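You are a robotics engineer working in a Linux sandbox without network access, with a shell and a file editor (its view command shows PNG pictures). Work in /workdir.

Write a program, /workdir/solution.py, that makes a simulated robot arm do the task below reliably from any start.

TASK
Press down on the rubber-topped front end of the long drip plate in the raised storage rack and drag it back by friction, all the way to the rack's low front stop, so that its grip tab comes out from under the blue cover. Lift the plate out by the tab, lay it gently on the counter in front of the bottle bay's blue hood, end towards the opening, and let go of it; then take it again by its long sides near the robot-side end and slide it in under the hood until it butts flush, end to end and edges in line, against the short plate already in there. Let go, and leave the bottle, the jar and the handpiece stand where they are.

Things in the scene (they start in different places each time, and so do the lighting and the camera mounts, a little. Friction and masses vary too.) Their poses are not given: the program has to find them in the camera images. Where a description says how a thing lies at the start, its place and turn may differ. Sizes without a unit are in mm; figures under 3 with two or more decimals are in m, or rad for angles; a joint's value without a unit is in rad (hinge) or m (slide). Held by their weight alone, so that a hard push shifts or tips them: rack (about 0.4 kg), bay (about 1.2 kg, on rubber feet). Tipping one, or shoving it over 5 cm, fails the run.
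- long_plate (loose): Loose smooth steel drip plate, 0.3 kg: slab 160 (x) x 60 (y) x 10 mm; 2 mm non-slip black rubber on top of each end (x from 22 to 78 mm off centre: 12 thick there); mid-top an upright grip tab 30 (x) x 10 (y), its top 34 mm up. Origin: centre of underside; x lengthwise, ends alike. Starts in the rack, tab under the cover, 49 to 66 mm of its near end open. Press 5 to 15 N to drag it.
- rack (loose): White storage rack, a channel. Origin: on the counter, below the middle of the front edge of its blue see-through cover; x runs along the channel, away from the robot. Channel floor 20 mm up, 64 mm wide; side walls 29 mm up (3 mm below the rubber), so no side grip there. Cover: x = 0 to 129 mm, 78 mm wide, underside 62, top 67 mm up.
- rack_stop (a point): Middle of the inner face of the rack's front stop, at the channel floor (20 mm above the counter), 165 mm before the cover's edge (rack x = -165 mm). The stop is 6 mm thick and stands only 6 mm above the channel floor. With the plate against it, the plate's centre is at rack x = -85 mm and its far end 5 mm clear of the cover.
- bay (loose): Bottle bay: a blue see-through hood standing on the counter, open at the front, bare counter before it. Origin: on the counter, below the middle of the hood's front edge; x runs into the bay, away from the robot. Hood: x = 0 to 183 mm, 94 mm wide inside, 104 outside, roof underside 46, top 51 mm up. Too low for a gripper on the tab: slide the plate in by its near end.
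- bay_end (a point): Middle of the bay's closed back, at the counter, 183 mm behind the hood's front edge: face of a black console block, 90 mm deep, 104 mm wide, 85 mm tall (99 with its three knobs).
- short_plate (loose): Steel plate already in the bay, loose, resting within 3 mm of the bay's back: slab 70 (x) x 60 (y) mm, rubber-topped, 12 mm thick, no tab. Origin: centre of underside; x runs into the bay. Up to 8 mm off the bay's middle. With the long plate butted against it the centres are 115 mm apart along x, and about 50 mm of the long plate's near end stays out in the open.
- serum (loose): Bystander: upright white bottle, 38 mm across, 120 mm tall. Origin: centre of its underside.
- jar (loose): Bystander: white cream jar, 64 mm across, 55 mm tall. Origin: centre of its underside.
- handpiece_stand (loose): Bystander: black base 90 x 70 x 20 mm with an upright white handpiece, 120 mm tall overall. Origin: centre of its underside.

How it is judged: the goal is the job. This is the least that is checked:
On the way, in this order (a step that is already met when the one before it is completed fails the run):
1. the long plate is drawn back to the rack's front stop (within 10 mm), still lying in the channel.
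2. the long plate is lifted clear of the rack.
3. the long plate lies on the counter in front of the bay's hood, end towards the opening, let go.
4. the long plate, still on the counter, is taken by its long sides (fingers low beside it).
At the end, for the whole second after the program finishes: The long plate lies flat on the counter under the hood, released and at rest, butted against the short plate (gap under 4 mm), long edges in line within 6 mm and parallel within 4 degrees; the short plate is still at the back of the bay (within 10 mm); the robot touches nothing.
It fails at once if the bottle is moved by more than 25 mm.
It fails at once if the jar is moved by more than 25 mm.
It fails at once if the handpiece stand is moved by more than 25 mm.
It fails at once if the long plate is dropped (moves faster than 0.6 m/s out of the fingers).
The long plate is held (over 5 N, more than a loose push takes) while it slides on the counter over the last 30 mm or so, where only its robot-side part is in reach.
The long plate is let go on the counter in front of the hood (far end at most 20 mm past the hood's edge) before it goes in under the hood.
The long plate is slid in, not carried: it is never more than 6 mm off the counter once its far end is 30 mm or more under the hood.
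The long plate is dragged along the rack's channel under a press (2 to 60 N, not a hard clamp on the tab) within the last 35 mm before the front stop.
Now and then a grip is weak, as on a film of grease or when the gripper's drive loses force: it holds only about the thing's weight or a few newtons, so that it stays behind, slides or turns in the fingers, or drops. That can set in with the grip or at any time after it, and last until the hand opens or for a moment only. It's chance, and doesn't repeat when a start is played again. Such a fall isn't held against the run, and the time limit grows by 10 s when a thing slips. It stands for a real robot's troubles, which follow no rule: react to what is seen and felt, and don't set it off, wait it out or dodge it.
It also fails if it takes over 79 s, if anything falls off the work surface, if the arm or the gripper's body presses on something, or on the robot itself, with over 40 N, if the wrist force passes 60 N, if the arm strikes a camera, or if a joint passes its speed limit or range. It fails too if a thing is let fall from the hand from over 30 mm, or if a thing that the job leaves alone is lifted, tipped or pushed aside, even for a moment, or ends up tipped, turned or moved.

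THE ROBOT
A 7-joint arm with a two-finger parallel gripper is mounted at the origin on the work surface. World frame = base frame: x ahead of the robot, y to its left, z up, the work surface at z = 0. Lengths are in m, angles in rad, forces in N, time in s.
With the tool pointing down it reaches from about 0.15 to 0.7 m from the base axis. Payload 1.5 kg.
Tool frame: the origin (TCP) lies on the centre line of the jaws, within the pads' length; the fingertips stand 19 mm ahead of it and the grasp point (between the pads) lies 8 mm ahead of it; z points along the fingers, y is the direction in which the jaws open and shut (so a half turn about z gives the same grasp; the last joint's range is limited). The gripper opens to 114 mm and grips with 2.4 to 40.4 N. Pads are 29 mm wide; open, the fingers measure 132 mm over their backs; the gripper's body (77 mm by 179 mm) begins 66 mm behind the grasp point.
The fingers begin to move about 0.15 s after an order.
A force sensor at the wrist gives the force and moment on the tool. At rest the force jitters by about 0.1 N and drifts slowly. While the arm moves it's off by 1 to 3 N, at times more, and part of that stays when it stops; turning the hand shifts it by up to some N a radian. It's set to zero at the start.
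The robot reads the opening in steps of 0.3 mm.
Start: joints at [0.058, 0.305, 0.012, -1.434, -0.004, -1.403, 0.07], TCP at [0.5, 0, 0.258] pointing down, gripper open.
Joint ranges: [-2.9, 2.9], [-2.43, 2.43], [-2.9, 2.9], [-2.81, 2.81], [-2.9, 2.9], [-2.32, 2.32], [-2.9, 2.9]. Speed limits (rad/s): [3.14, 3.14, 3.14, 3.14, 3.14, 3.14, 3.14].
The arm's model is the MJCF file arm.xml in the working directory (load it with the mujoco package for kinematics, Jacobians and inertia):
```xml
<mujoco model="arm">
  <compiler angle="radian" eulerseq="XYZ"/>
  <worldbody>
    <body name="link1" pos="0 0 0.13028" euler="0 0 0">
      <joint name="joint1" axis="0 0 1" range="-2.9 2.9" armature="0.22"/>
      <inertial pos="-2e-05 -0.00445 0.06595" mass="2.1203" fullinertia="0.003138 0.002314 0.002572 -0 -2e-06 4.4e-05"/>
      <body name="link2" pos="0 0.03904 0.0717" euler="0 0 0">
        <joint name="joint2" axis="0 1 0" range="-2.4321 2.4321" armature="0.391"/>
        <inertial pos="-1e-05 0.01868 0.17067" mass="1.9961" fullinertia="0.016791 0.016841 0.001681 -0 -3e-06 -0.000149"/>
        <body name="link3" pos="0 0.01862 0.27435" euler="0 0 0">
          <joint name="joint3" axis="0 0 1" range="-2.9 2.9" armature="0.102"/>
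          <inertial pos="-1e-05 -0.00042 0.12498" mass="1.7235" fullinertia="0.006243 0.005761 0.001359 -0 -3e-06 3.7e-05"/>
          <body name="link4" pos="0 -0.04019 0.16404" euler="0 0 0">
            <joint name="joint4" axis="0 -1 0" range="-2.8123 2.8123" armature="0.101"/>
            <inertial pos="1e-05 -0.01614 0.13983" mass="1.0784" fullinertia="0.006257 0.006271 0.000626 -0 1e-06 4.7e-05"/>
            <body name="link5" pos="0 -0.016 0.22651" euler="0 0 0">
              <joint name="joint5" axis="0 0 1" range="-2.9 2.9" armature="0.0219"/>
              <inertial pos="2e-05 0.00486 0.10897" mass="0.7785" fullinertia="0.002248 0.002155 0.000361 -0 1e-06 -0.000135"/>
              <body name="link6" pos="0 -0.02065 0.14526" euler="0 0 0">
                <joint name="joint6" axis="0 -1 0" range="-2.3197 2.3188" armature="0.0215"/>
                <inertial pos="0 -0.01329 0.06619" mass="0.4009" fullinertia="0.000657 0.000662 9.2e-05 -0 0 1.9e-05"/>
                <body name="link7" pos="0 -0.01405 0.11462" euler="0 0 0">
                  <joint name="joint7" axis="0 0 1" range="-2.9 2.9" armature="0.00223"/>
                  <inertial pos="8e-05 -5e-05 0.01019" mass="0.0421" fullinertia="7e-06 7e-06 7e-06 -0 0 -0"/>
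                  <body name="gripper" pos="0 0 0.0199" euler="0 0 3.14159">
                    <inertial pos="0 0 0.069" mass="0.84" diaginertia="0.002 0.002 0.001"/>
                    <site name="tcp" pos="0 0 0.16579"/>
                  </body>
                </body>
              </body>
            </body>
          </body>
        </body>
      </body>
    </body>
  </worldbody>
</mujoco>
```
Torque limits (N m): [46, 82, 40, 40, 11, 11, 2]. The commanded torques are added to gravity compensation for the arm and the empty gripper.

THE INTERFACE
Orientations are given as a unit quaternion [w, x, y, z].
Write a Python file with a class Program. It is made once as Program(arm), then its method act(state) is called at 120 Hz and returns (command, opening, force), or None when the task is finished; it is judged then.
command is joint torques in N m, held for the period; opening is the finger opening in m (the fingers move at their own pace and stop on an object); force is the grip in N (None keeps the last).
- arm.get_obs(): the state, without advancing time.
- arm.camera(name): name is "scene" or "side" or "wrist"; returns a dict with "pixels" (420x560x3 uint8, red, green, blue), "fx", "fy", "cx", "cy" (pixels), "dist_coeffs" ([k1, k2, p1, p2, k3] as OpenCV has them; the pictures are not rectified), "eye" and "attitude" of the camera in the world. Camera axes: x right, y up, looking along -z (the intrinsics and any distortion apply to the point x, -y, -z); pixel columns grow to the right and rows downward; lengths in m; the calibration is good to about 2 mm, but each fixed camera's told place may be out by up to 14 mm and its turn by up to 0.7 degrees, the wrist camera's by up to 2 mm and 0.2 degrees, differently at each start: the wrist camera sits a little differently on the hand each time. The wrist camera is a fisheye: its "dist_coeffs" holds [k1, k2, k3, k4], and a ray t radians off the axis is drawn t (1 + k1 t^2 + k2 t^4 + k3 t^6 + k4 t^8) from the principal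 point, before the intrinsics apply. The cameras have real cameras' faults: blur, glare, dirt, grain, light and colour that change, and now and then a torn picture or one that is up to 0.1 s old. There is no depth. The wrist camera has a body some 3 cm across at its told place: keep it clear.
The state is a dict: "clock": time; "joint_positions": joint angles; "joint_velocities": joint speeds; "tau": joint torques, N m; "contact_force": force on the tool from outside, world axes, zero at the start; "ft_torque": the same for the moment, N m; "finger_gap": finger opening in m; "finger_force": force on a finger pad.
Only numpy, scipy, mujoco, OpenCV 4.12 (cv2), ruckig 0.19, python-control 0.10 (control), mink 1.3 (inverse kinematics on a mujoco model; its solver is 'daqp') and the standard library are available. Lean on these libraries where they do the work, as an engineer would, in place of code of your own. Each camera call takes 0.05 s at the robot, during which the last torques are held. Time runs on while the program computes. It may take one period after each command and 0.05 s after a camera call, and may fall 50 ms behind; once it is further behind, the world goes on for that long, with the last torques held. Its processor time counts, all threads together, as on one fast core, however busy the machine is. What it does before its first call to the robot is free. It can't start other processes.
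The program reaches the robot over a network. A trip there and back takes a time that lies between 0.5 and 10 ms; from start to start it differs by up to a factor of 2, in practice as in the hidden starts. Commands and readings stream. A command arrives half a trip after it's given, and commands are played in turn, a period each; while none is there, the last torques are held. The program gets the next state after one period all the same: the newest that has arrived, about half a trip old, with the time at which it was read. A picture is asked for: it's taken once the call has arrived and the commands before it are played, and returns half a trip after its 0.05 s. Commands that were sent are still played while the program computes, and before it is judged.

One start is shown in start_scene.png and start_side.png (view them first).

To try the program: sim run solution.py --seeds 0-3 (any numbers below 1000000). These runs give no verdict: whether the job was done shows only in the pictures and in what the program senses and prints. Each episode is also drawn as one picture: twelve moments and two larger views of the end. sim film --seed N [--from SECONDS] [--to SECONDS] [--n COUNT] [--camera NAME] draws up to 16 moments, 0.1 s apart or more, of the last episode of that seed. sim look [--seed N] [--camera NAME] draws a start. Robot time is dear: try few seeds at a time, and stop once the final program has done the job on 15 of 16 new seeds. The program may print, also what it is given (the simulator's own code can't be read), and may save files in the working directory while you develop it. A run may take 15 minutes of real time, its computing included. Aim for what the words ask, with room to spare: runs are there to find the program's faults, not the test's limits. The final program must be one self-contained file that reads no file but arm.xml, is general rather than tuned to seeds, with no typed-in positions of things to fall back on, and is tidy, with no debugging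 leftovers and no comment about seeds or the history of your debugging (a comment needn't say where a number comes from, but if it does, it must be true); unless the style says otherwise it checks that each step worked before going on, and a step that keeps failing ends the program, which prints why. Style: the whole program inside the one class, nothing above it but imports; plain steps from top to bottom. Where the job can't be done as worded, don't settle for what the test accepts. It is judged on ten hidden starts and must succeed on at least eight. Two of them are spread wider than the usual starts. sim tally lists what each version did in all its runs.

```bash
cd /workdir; ls -la; sim --help; nproc; python -V
```

View /workdir/start_scene.png

View /workdir/start_side.png

```text
total 580
drwxr-xr-x  3 agent agent   4096 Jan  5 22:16 .
drwxr-xr-x 23 root  root    4096 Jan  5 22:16 ..
-rw-r--r--  1 agent agent   2403 Jan  1  1970 arm.xml
drwxr-xr-x  2 agent agent   4096 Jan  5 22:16 pics
-rw-r--r--  1 agent agent 268794 Jan  1  1970 start_scene.png
-rw-r--r--  1 agent agent 304095 Jan  1  1970 start_side.png
usage: sim [-h] {run,look,film,tally} ...

positional arguments:
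  {run,look,film,tally}

options:
  -h, --help            show this help message and exit
4
Python 3.13.15
```

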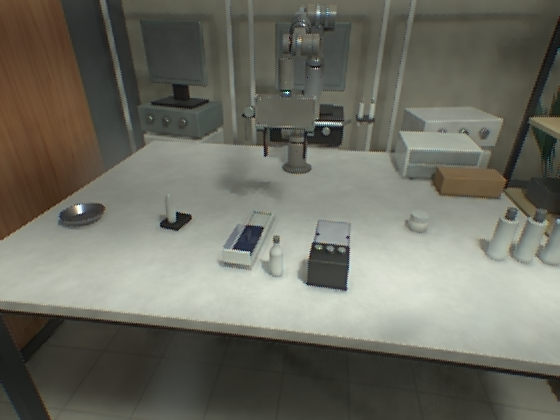

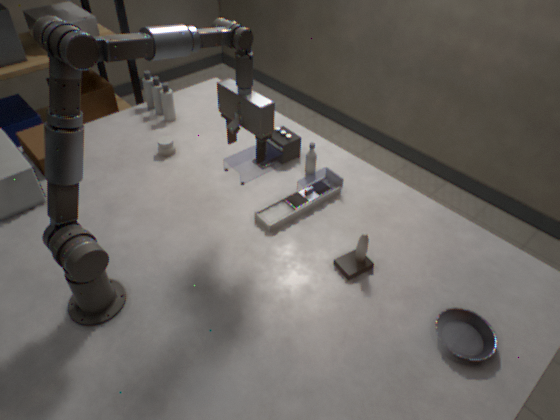

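```bash
cd /workdir; for c in run look film tally; do sim $c --help; done; ls pics; sim look --seed 1 --camera wrist; sim look --seed 2; sim look --seed 3 --camera side
```

```text
usage: sim run [-h] [--seeds SEEDS] [--film] program

positional arguments:
  program

options:
  -h, --help     show this help message and exit
  --seeds SEEDS
  --film
usage: sim look [-h] [--seed SEED] [--camera CAMERA]

options:
  -h, --help       show this help message and exit
  --seed SEED
  --camera CAMERA
usage: sim film [-h] [--seed SEED] [--from START] [--to STOP] [--n N]
                [--camera CAMERA]

options:
  -h, --help       show this help message and exit
  --seed SEED
  --from START
  --to STOP
  --n N
  --camera CAMERA
usage: sim tally [-h] [program]

positional arguments:
  program

options:
  -h, --help  show this help message and exit
picture: /workdir/pics/look_1.png
picture: /workdir/pics/look_2.png
picture: /workdir/pics/look_3.png
```

View /workdir/pics/look_1.png

View /workdir/pics/look_2.png

View /workdir/pics/look_3.png

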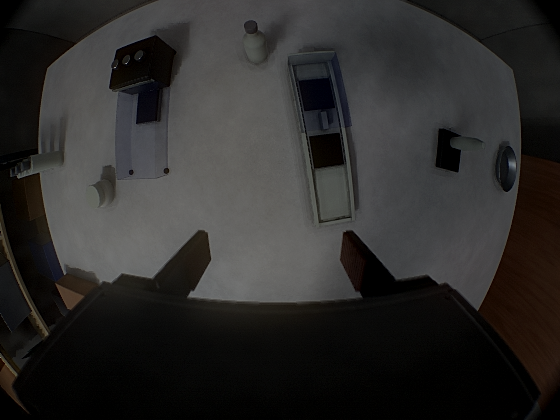

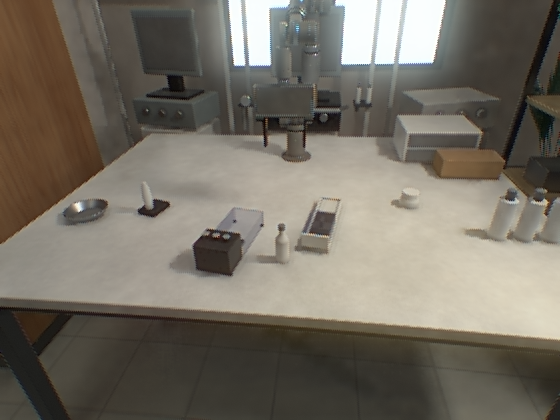

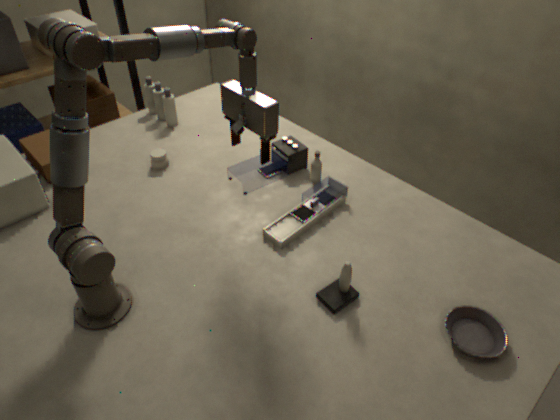

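```bash
mkdir -p /workdir/dev /workdir/data; cd /workdir; cat > dev/probe.py <<'EOF'
import numpy as np, mujoco, pickle, time
from scipy.spatial.transform import Rotation as Rot
class Program:
    def __init__(s, arm):
        s.arm=arm; s.m=mujoco.MjModel.from_xml_path('arm.xml'); s.d=mujoco.MjData(s.m)
        s.log=[]; s.pics=[]; s.st=arm.get_obs(); s.qr=np.array(s.st['joint_positions']); s.vr=np.zeros(7); s.ar=np.zeros(7)
        s.I=np.zeros(7); s.op=0.114; s.gen=s.run(); s.q0=s.qr.copy()
    def fk(s,q):
        s.d.qpos[:]=q; mujoco.mj_kinematics(s.m,s.d); mujoco.mj_comPos(s.m,s.d)
        J=np.zeros((6,7)); mujoco.mj_jacSite(s.m,s.d,J[:3],J[3:],0)
        return s.d.site_xpos[0].copy(), s.d.site_xmat[0].reshape(3,3).copy(), J
    def ik(s,p,R,q):
        for _ in range(30):
            pp,RR,J=s.fk(q); e=np.r_[p-pp,Rot.from_matrix(R@RR.T).as_rotvec()]
            q=q+np.linalg.pinv(J)@e
        return q
    def go(s,p,yaw,T):
        R=Rot.from_euler('z',yaw).as_matrix()@s.R0
        q1=s.ik(np.array(p),R,s.qr); q0=s.qr.copy(); t0=s.st['clock']
        while s.st['clock']<t0+T+0.6:
            u=min(1,(s.st['clock']-t0)/T)
            s.qr=q0+(q1-q0)*(10*u**3-15*u**4+6*u**5); s.vr=(q1-q0)*30*u*u*(1-u)**2/T; s.ar=(q1-q0)*(60*u-180*u*u+120*u**3)/T/T
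            yield
    def snap(s,n):
        c=s.arm.camera(n); c['name']=n; c['st']=s.st; s.pics.append(c)
    def run(s):
        p,s.R0,_=s.fk(s.qr); print(p,s.R0,s.st)
        s.R0=np.round(s.R0)
        for n in ('wrist','scene','side'):
            s.snap(n); print({k:v for k,v in s.pics[-1].items() if k not in('pixels','st')}); yield
        for p,y in (([.42,.15,.18],.3),([.42,-.15,.18],-.3)):
            yield from s.go(p,y,1.3); s.snap('wrist')
        s.op=0
        yield from s.go([.42,0,.258],0,1.3); s.snap('wrist')
        pickle.dump((s.log,s.pics),open('data/probe_%d.pkl'%(time.time()*1000),'wb'))
    def act(s,st):
        s.st=st
        if next(s.gen,1)==1: return None
        q=np.array(st['joint_positions']); v=np.array(st['joint_velocities'])
        s.d.qpos[:]=q; s.d.qvel[:]=s.vr; mujoco.mj_forward(s.m,s.d)
        M=np.zeros((7,7)); 
        for i in range(7): mujoco.mj_mulM(s.m,s.d,M[i],np.eye(7)[i])
        e=s.qr-q; s.I+=e/120
        tau=M@(s.ar+400*e+32*(s.vr-v)+1500*s.I)
        s.log.append((st,s.qr.copy(),s.vr.copy(),tau,M@s.ar))
        return tau,s.op,20
EOF
time sim run dev/probe.py --seeds 0-1; ls data
```

```text
seed 0: stopped at 4.08 s: joint 5 passed its speed limit (4.08 s)
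  peaks (forces smoothed over 0.04 s; joint_speed as a share of its limit): {'wrist_N': 34.15, 'joint_speed': 1.21}
  printed:
    [0.49940475 0.00356679 0.25340549] [[ 0.99996974  0.00411596 -0.0066011 ]
     [ 0.00414346 -0.99998277  0.00415722]
     [-0.00658387 -0.00418445 -0.99996957]] {'clock': 0.0, 'joint_positions': array([ 6.00789853e-02,  3.09257350e-01,  1.47338128e-02, -1.43855407e+00,
            1.52811997e-04, -1.40008789e+00,  6.99744223e-02]), 'joint_velocities': array([-7.73011778e-04, -3.28642503e-04, -6.34452680e-04, -3.81420581e-06,
            4.84757901e-04,  1.20011479e-03,  1.17799457e-04]), 'tau': array([ -0.06060278, -15.3363444 ,  -0.63821853,   8.27202836,
            -0.38507459,  -0.0239684 ,   0.03036953]), 'contact_force': array([0., 0., 0.]), 'ft_torque': array([-0.00199967, -0.00129346, -0.00300783]), 'finger_force': 0.0, 'finger_gap': 0.11436500000000001}
    {'fx': 216.98250000000002, 'fy': 217.09449999999998, 'cx': 278.576, 'cy': 209.4195, 'dist_coeffs': array([-0.02317,  0.00144, -0.00121, -0.00016]), 'eye': array([0.57985232, 0.00202946, 0.39907273]), 'attitude': array([ 0.70170984, -0.10012845,  0.10220615, -0.69794806]), 'name': 'wrist'}
    {'fx': 358.575, 'fy': 358.575, 'cx': 277.1375, 'cy': 215.01250000000002, 'dist_coeffs': array([0.05, 0.  , 0.  , 0.  , 0.  ]), 'eye': array([1.57717474, 0.11509891, 0.65135109]), 'attitude': array([0.57719219, 0.33033214, 0.36287922, 0.65272393]), 'name': 'scene'}
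    {'fx': 428.39124999999996, 'fy': 428.39124999999996, 'cx': 276.79625000000004, 'cy': 189.97875, 'dist_coeffs': array([0., 0., 0., 0., 0.]), 'eye': array([-0.11322845, -0.79157061,  0.9071175 ]), 'attitude': array([ 0.84333159,  0.39888451, -0.15419373, -0.32543397]), 'name': 'side'}
seed 1: stopped at 2.18 s: joint 5 passed its speed limit (2.18 s)
  peaks (forces smoothed over 0.04 s; joint_speed as a share of its limit): {'wrist_N': 28.11, 'joint_speed': 1.14}
  printed:
    [0.49941836 0.00356584 0.25337774] [[ 0.99996968  0.00417139 -0.00657548]
     [ 0.00419876 -0.99998255  0.00415455]
     [-0.00655803 -0.00418203 -0.99996975]] {'clock': 0.0, 'joint_positions': array([ 6.01137637e-02,  3.09289223e-01,  1.46853113e-02, -1.43858869e+00,
            1.62636456e-04, -1.39999590e+00,  6.99056803e-02]), 'joint_velocities': array([-6.59787731e-04, -4.10939609e-05,  8.42774926e-04,  6.66013707e-04,
            5.81950186e-04,  6.12393586e-04,  3.39626004e-04]), 'tau': array([-5.61823731e-02, -1.53034524e+01, -6.22406142e-01,  8.31118261e+00,
           -3.55774815e-01, -1.13355684e-02,  2.98545337e-02]), 'contact_force': array([0., 0., 0.]), 'ft_torque': array([ 0.00296815, -0.006791  ,  0.00200919]), 'finger_force': 0.0, 'finger_gap': 0.11436500000000001}
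    {'fx': 216.98250000000002, 'fy': 217.09449999999998, 'cx': 278.576, 'cy': 209.4195, 'dist_coeffs': array([-0.02317,  0.00144, -0.00121, -0.00016]), 'eye': array([0.57985229, 0.00202857, 0.39907427]), 'attitude': array([ 0.70170984, -0.10012845,  0.10220615, -0.69794806]), 'name': 'wrist'}
    {'fx': 358.575, 'fy': 358.575, 'cx': 277.1375, 'cy': 215.01250000000002, 'dist_coeffs': array([0.05, 0.  , 0.  , 0.  , 0.  ]), 'eye': array([1.58342908, 0.09602193, 0.60531484]), 'attitude': array([0.5824945 , 0.33970063, 0.36456472, 0.64218082]), 'name': 'scene'}
    {'fx': 428.39124999999996, 'fy': 428.39124999999996, 'cx': 276.79625000000004, 'cy': 189.97875, 'dist_coeffs': array([0., 0., 0., 0., 0.]), 'eye': array([-0.11343857, -0.77807331,  0.92249725]), 'attitude': array([ 0.83940338,  0.39565291, -0.14813101, -0.34193265]), 'name': 'side'}
seed 0 drawn, picture: /workdir/pics/film_2_0.png
seed 1 drawn, picture: /workdir/pics/film_2_1.png
2 run

real	0m5.610s
user	0m0.024s
sys	0m0.005s
```

```bash
cd /workdir; sed -i 's/400\*e+32\*(s.vr-v)+1500\*s.I/120*e+16*(s.vr-v)+250*s.I/' dev/probe.py
python - <<'EOF'
s=open('/workdir/dev/probe.py').read()
s=s.replace("        return tau,s.op,20","        if len(s.log)%30==0 and abs(v).max()>2: pickle.dump((s.log,[]),open('data/crash.pkl','wb'))\n        return tau,s.op,20")
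open('/workdir/dev/probe.py','w').write(s)
EOF
sim run dev/probe.py --seeds 1 | head -3; ls data; python -c "import matplotlib; print(matplotlib.__version__)"
```

```text
seed 1: ran (7.27 s)
  peaks (forces smoothed over 0.04 s; joint_speed as a share of its limit): {'wrist_N': 2.44, 'joint_speed': 0.23}
  printed:
probe_1799187714137.pkl
3.11.2
```

```bash
cd /workdir; cat > dev/plot1.py <<'EOF'
import pickle,glob,numpy as np,matplotlib.pyplot as plt,cv2,mujoco
log,pics=pickle.load(open(sorted(glob.glob('data/probe*'))[-1],'rb'))
t=np.array([l[0]['clock'] for l in log]);g=lambda k:np.array([l[0][k] for l in log])
q,v,ta=g('joint_positions'),g('joint_velocities'),g('tau');qr,vr,tau,ff=[np.array([l[i] for l in log]) for i in(1,2,3,4)]
m=mujoco.MjModel.from_xml_path('arm.xml');d=mujoco.MjData(m);G=[]
for x in q: d.qpos[:]=x;mujoco.mj_forward(m,d);G.append(d.qfrc_bias.copy())
G=np.array(G);M=np.zeros((7,7))
for i in range(7): mujoco.mj_mulM(m,d,M[i],np.eye(7)[i])
print(M.round(3),np.linalg.eigvalsh(M))
f,a=plt.subplots(8,3,figsize=(18,17))
for j in range(7):
    a[j,0].plot(t,(qr-q)[:,j]);a[j,1].plot(t,v[:,j],t,vr[:,j]);a[j,2].plot(t,tau[:,j],t,(ta-G)[:,j],t,ff[:,j])
a[7,0].plot(t,g('contact_force'));a[7,1].plot(t,g('finger_gap'));a[7,2].plot(t[1:],np.diff(t))
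plt.tight_layout();plt.savefig('pics/p.png',dpi=90)
w=[p['pixels'][...,::-1] for p in pics if p['name']=='wrist']
cv2.imwrite('pics/w.png',cv2.resize(cv2.convertScaleAbs(np.vstack([np.hstack(w[:2]),np.hstack(w[2:4])]),alpha=1.8),None,fx=1.6,fy=1.6))
EOF
python dev/plot1.py
```

View /workdir/pics/p.png

View /workdir/pics/w.png

```text
[[ 6.330e-01 -3.500e-02  3.500e-01  1.100e-02  8.200e-02  6.000e-03
  -1.000e-03]
 [-3.500e-02  1.471e+00  9.300e-02 -2.410e-01  1.700e-02  3.500e-02
   0.000e+00]
 [ 3.500e-01  9.300e-02  4.300e-01  2.200e-02  7.800e-02  1.700e-02
  -1.000e-03]
 [ 1.100e-02 -2.410e-01  2.200e-02  4.630e-01 -1.500e-02  5.400e-02
  -0.000e+00]
 [ 8.200e-02  1.700e-02  7.800e-02 -1.500e-02  6.200e-02 -1.000e-03
   0.000e+00]
 [ 6.000e-03  3.500e-02  1.700e-02  5.400e-02 -1.000e-03  6.100e-02
  -0.000e+00]
 [-1.000e-03  0.000e+00 -1.000e-03 -0.000e+00  0.000e+00 -0.000e+00
   3.000e-03]] [0.00323122 0.04476069 0.05110873 0.15896222 0.42088672 0.91167255
 1.53323848]
```

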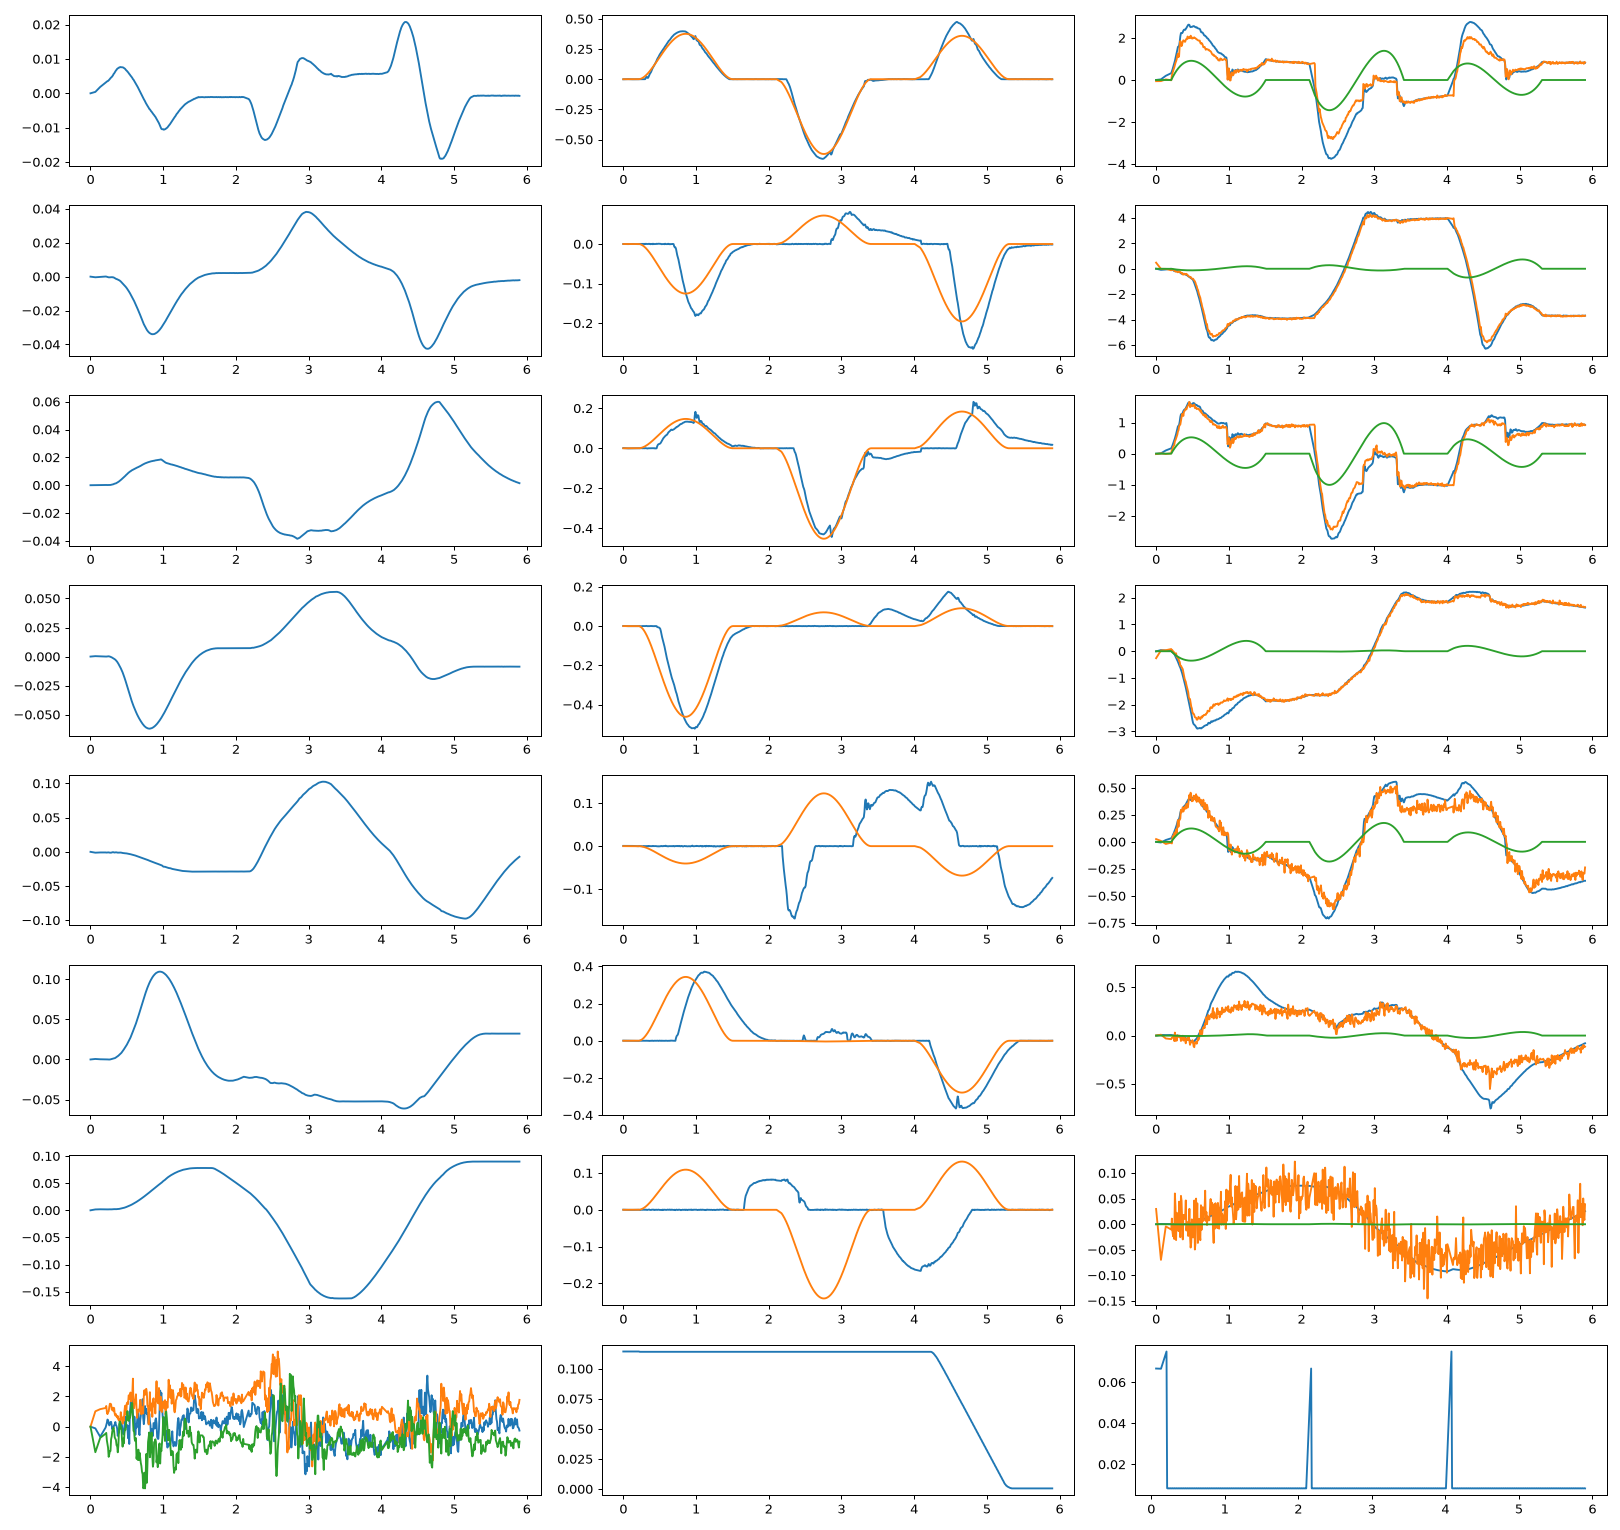

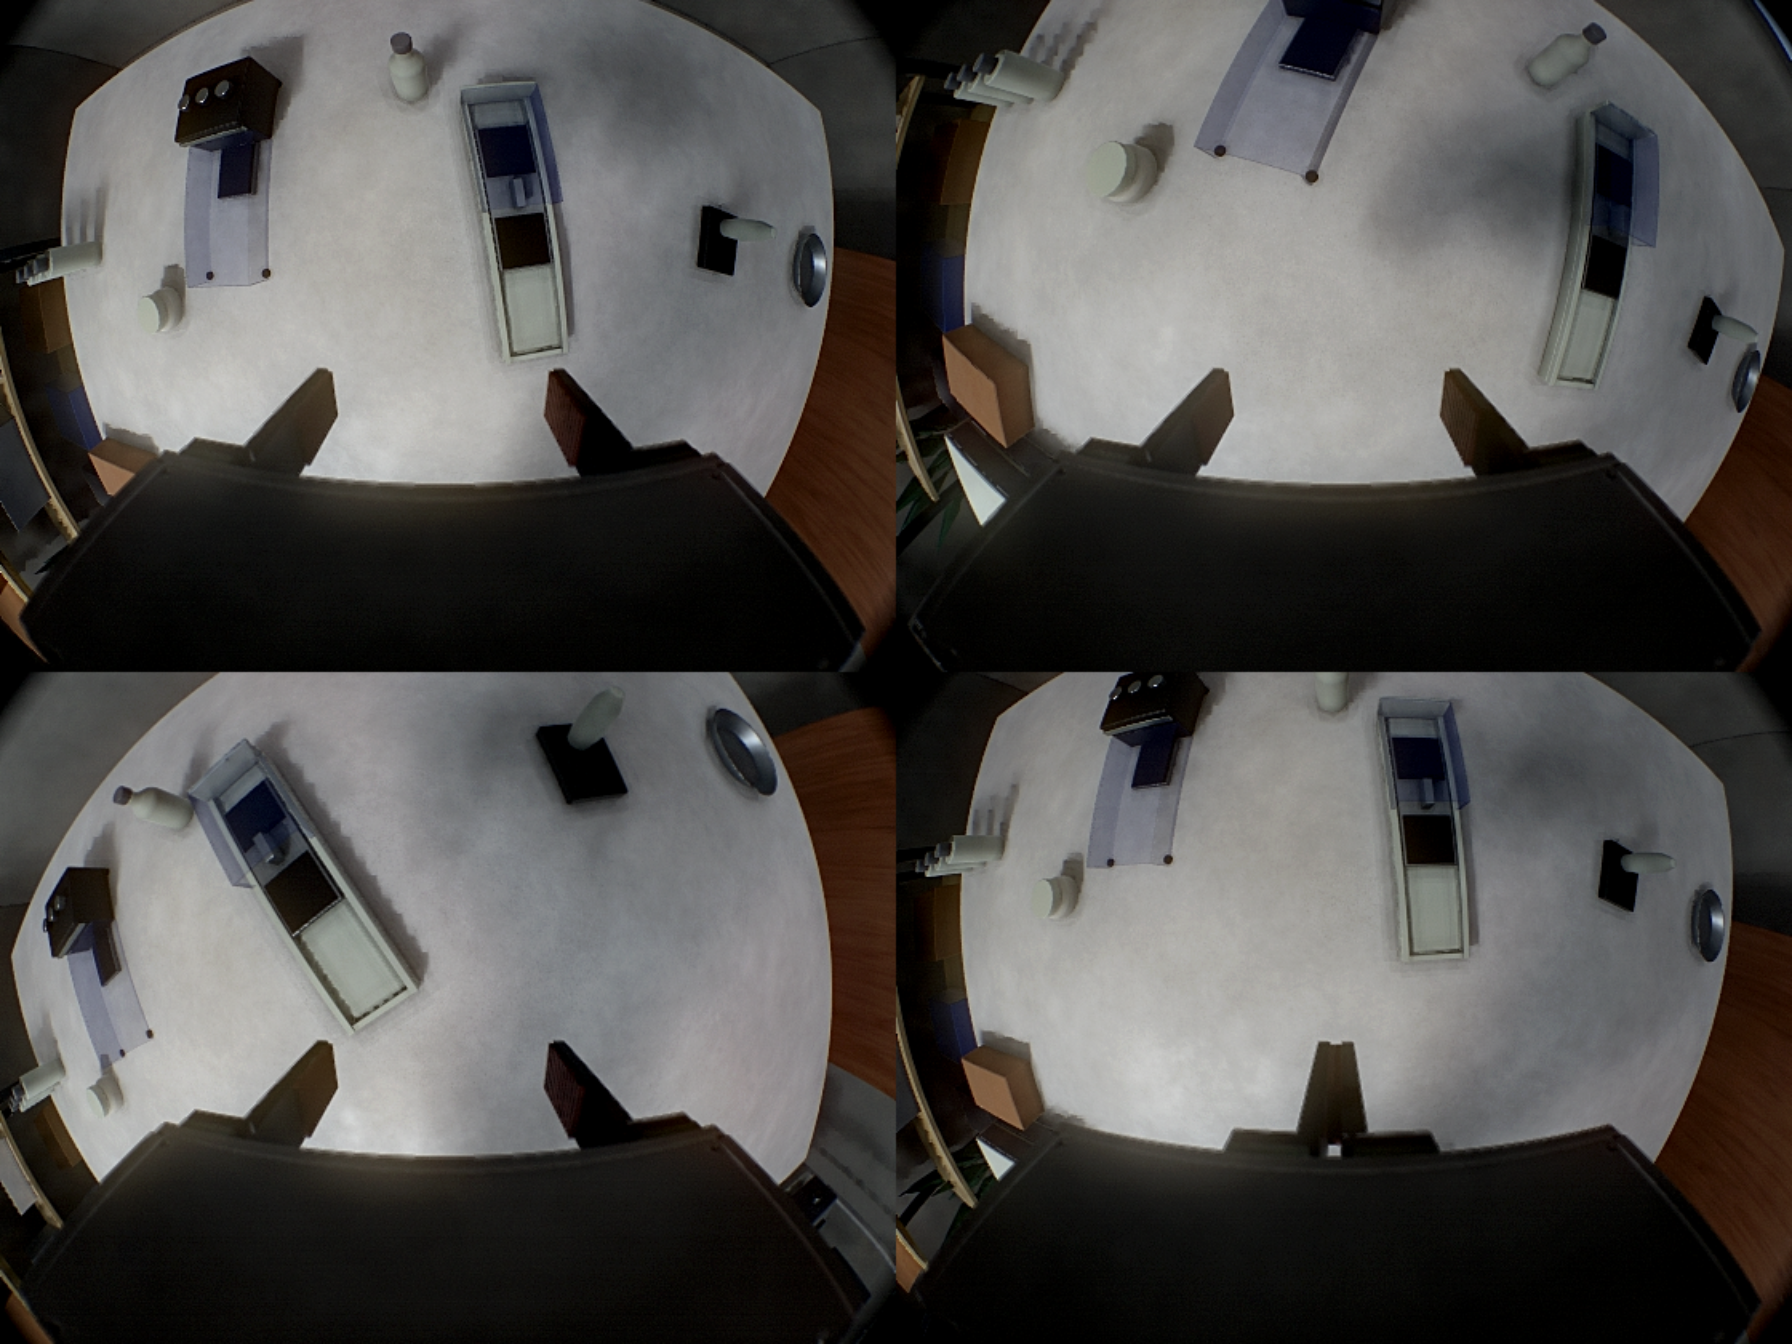

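```bash
cd /workdir; for s in $(seq 10 25); do sim look --seed $s --camera wrist >/dev/null; done
python - <<'EOF'
import cv2,numpy as np,pickle,glob,mujoco
from scipy.spatial.transform import Rotation as Rot
w=[cv2.imread(f'pics/look_{s}.png')[:310] for s in range(10,26)]
cv2.imwrite('pics/w.png',np.vstack([np.hstack(w[i:i+4]) for i in range(0,16,4)]))
log,pics=pickle.load(open(sorted(glob.glob('data/probe*'))[-1],'rb'))
m=mujoco.MjModel.from_xml_path('arm.xml');d=mujoco.MjData(m)
np.set_printoptions(precision=4,suppress=True)
for p in pics:
    if p['name']!='wrist':continue
    d.qpos[:]=p['st']['joint_positions'];mujoco.mj_forward(m,d);R=d.site_xmat[0].reshape(3,3)
    print(R.T@(p['eye']-d.site_xpos[0]),(Rot.from_matrix(R).inv()*Rot.from_quat(p['attitude'],scalar_first=True)).as_matrix().ravel())
t=np.array([l[0]['clock'] for l in log]);g=lambda k:np.array([l[0][k] for l in log])
q,v,ta=g('joint_positions'),g('joint_velocities'),g('tau');tau=np.array([l[3] for l in log])
from scipy.ndimage import gaussian_filter1d as gf
a=np.gradient(gf(v,4,axis=0),t,axis=0);ID=[];G=[]
for i in range(len(t)):
    d.qpos[:]=q[i];d.qvel[:]=0;mujoco.mj_forward(m,d);G.append(d.qfrc_bias.copy());d.qvel[:]=v[i];d.qacc[:]=a[i];mujoco.mj_inverse(m,d);ID.append(d.qfrc_inverse-G[-1])
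r=np.roll(gf(tau,4,axis=0),2,0)-ID;G=np.array(G)
for j in range(7):
    k=abs(v[:,j])>.02;A=np.c_[np.sign(v[k,j]),v[k,j],np.ones(k.sum())]
    x=np.linalg.lstsq(A,r[k,j])[0];print(j,x,(A@x-r[k,j]).std(),abs(G[k,j]).mean())
    A=np.c_[np.array([np.roll(tau[:,j],s) for s in range(6)]).T,v[:,j],np.ones(len(t))][10:]
    print('   lag',np.linalg.lstsq(A,(ta-G)[10:,j])[0])
dq=np.gradient(q,t,axis=0)
print(np.linalg.lstsq(np.array([np.roll(dq[:,0],s) for s in range(-1,4)]).T[20:200],v[20:200,0])[0])
EOF
```

View /workdir/pics/w.png

```text
[ WARN:0@0.361] global loadsave.cpp:275 findDecoder imread_('pics/look_20.png'): can't open/read file: check file path/integrity
Traceback (most recent call last):
  File "<stdin>", line 3, in <module>
TypeError: 'NoneType' object is not subscriptable
```

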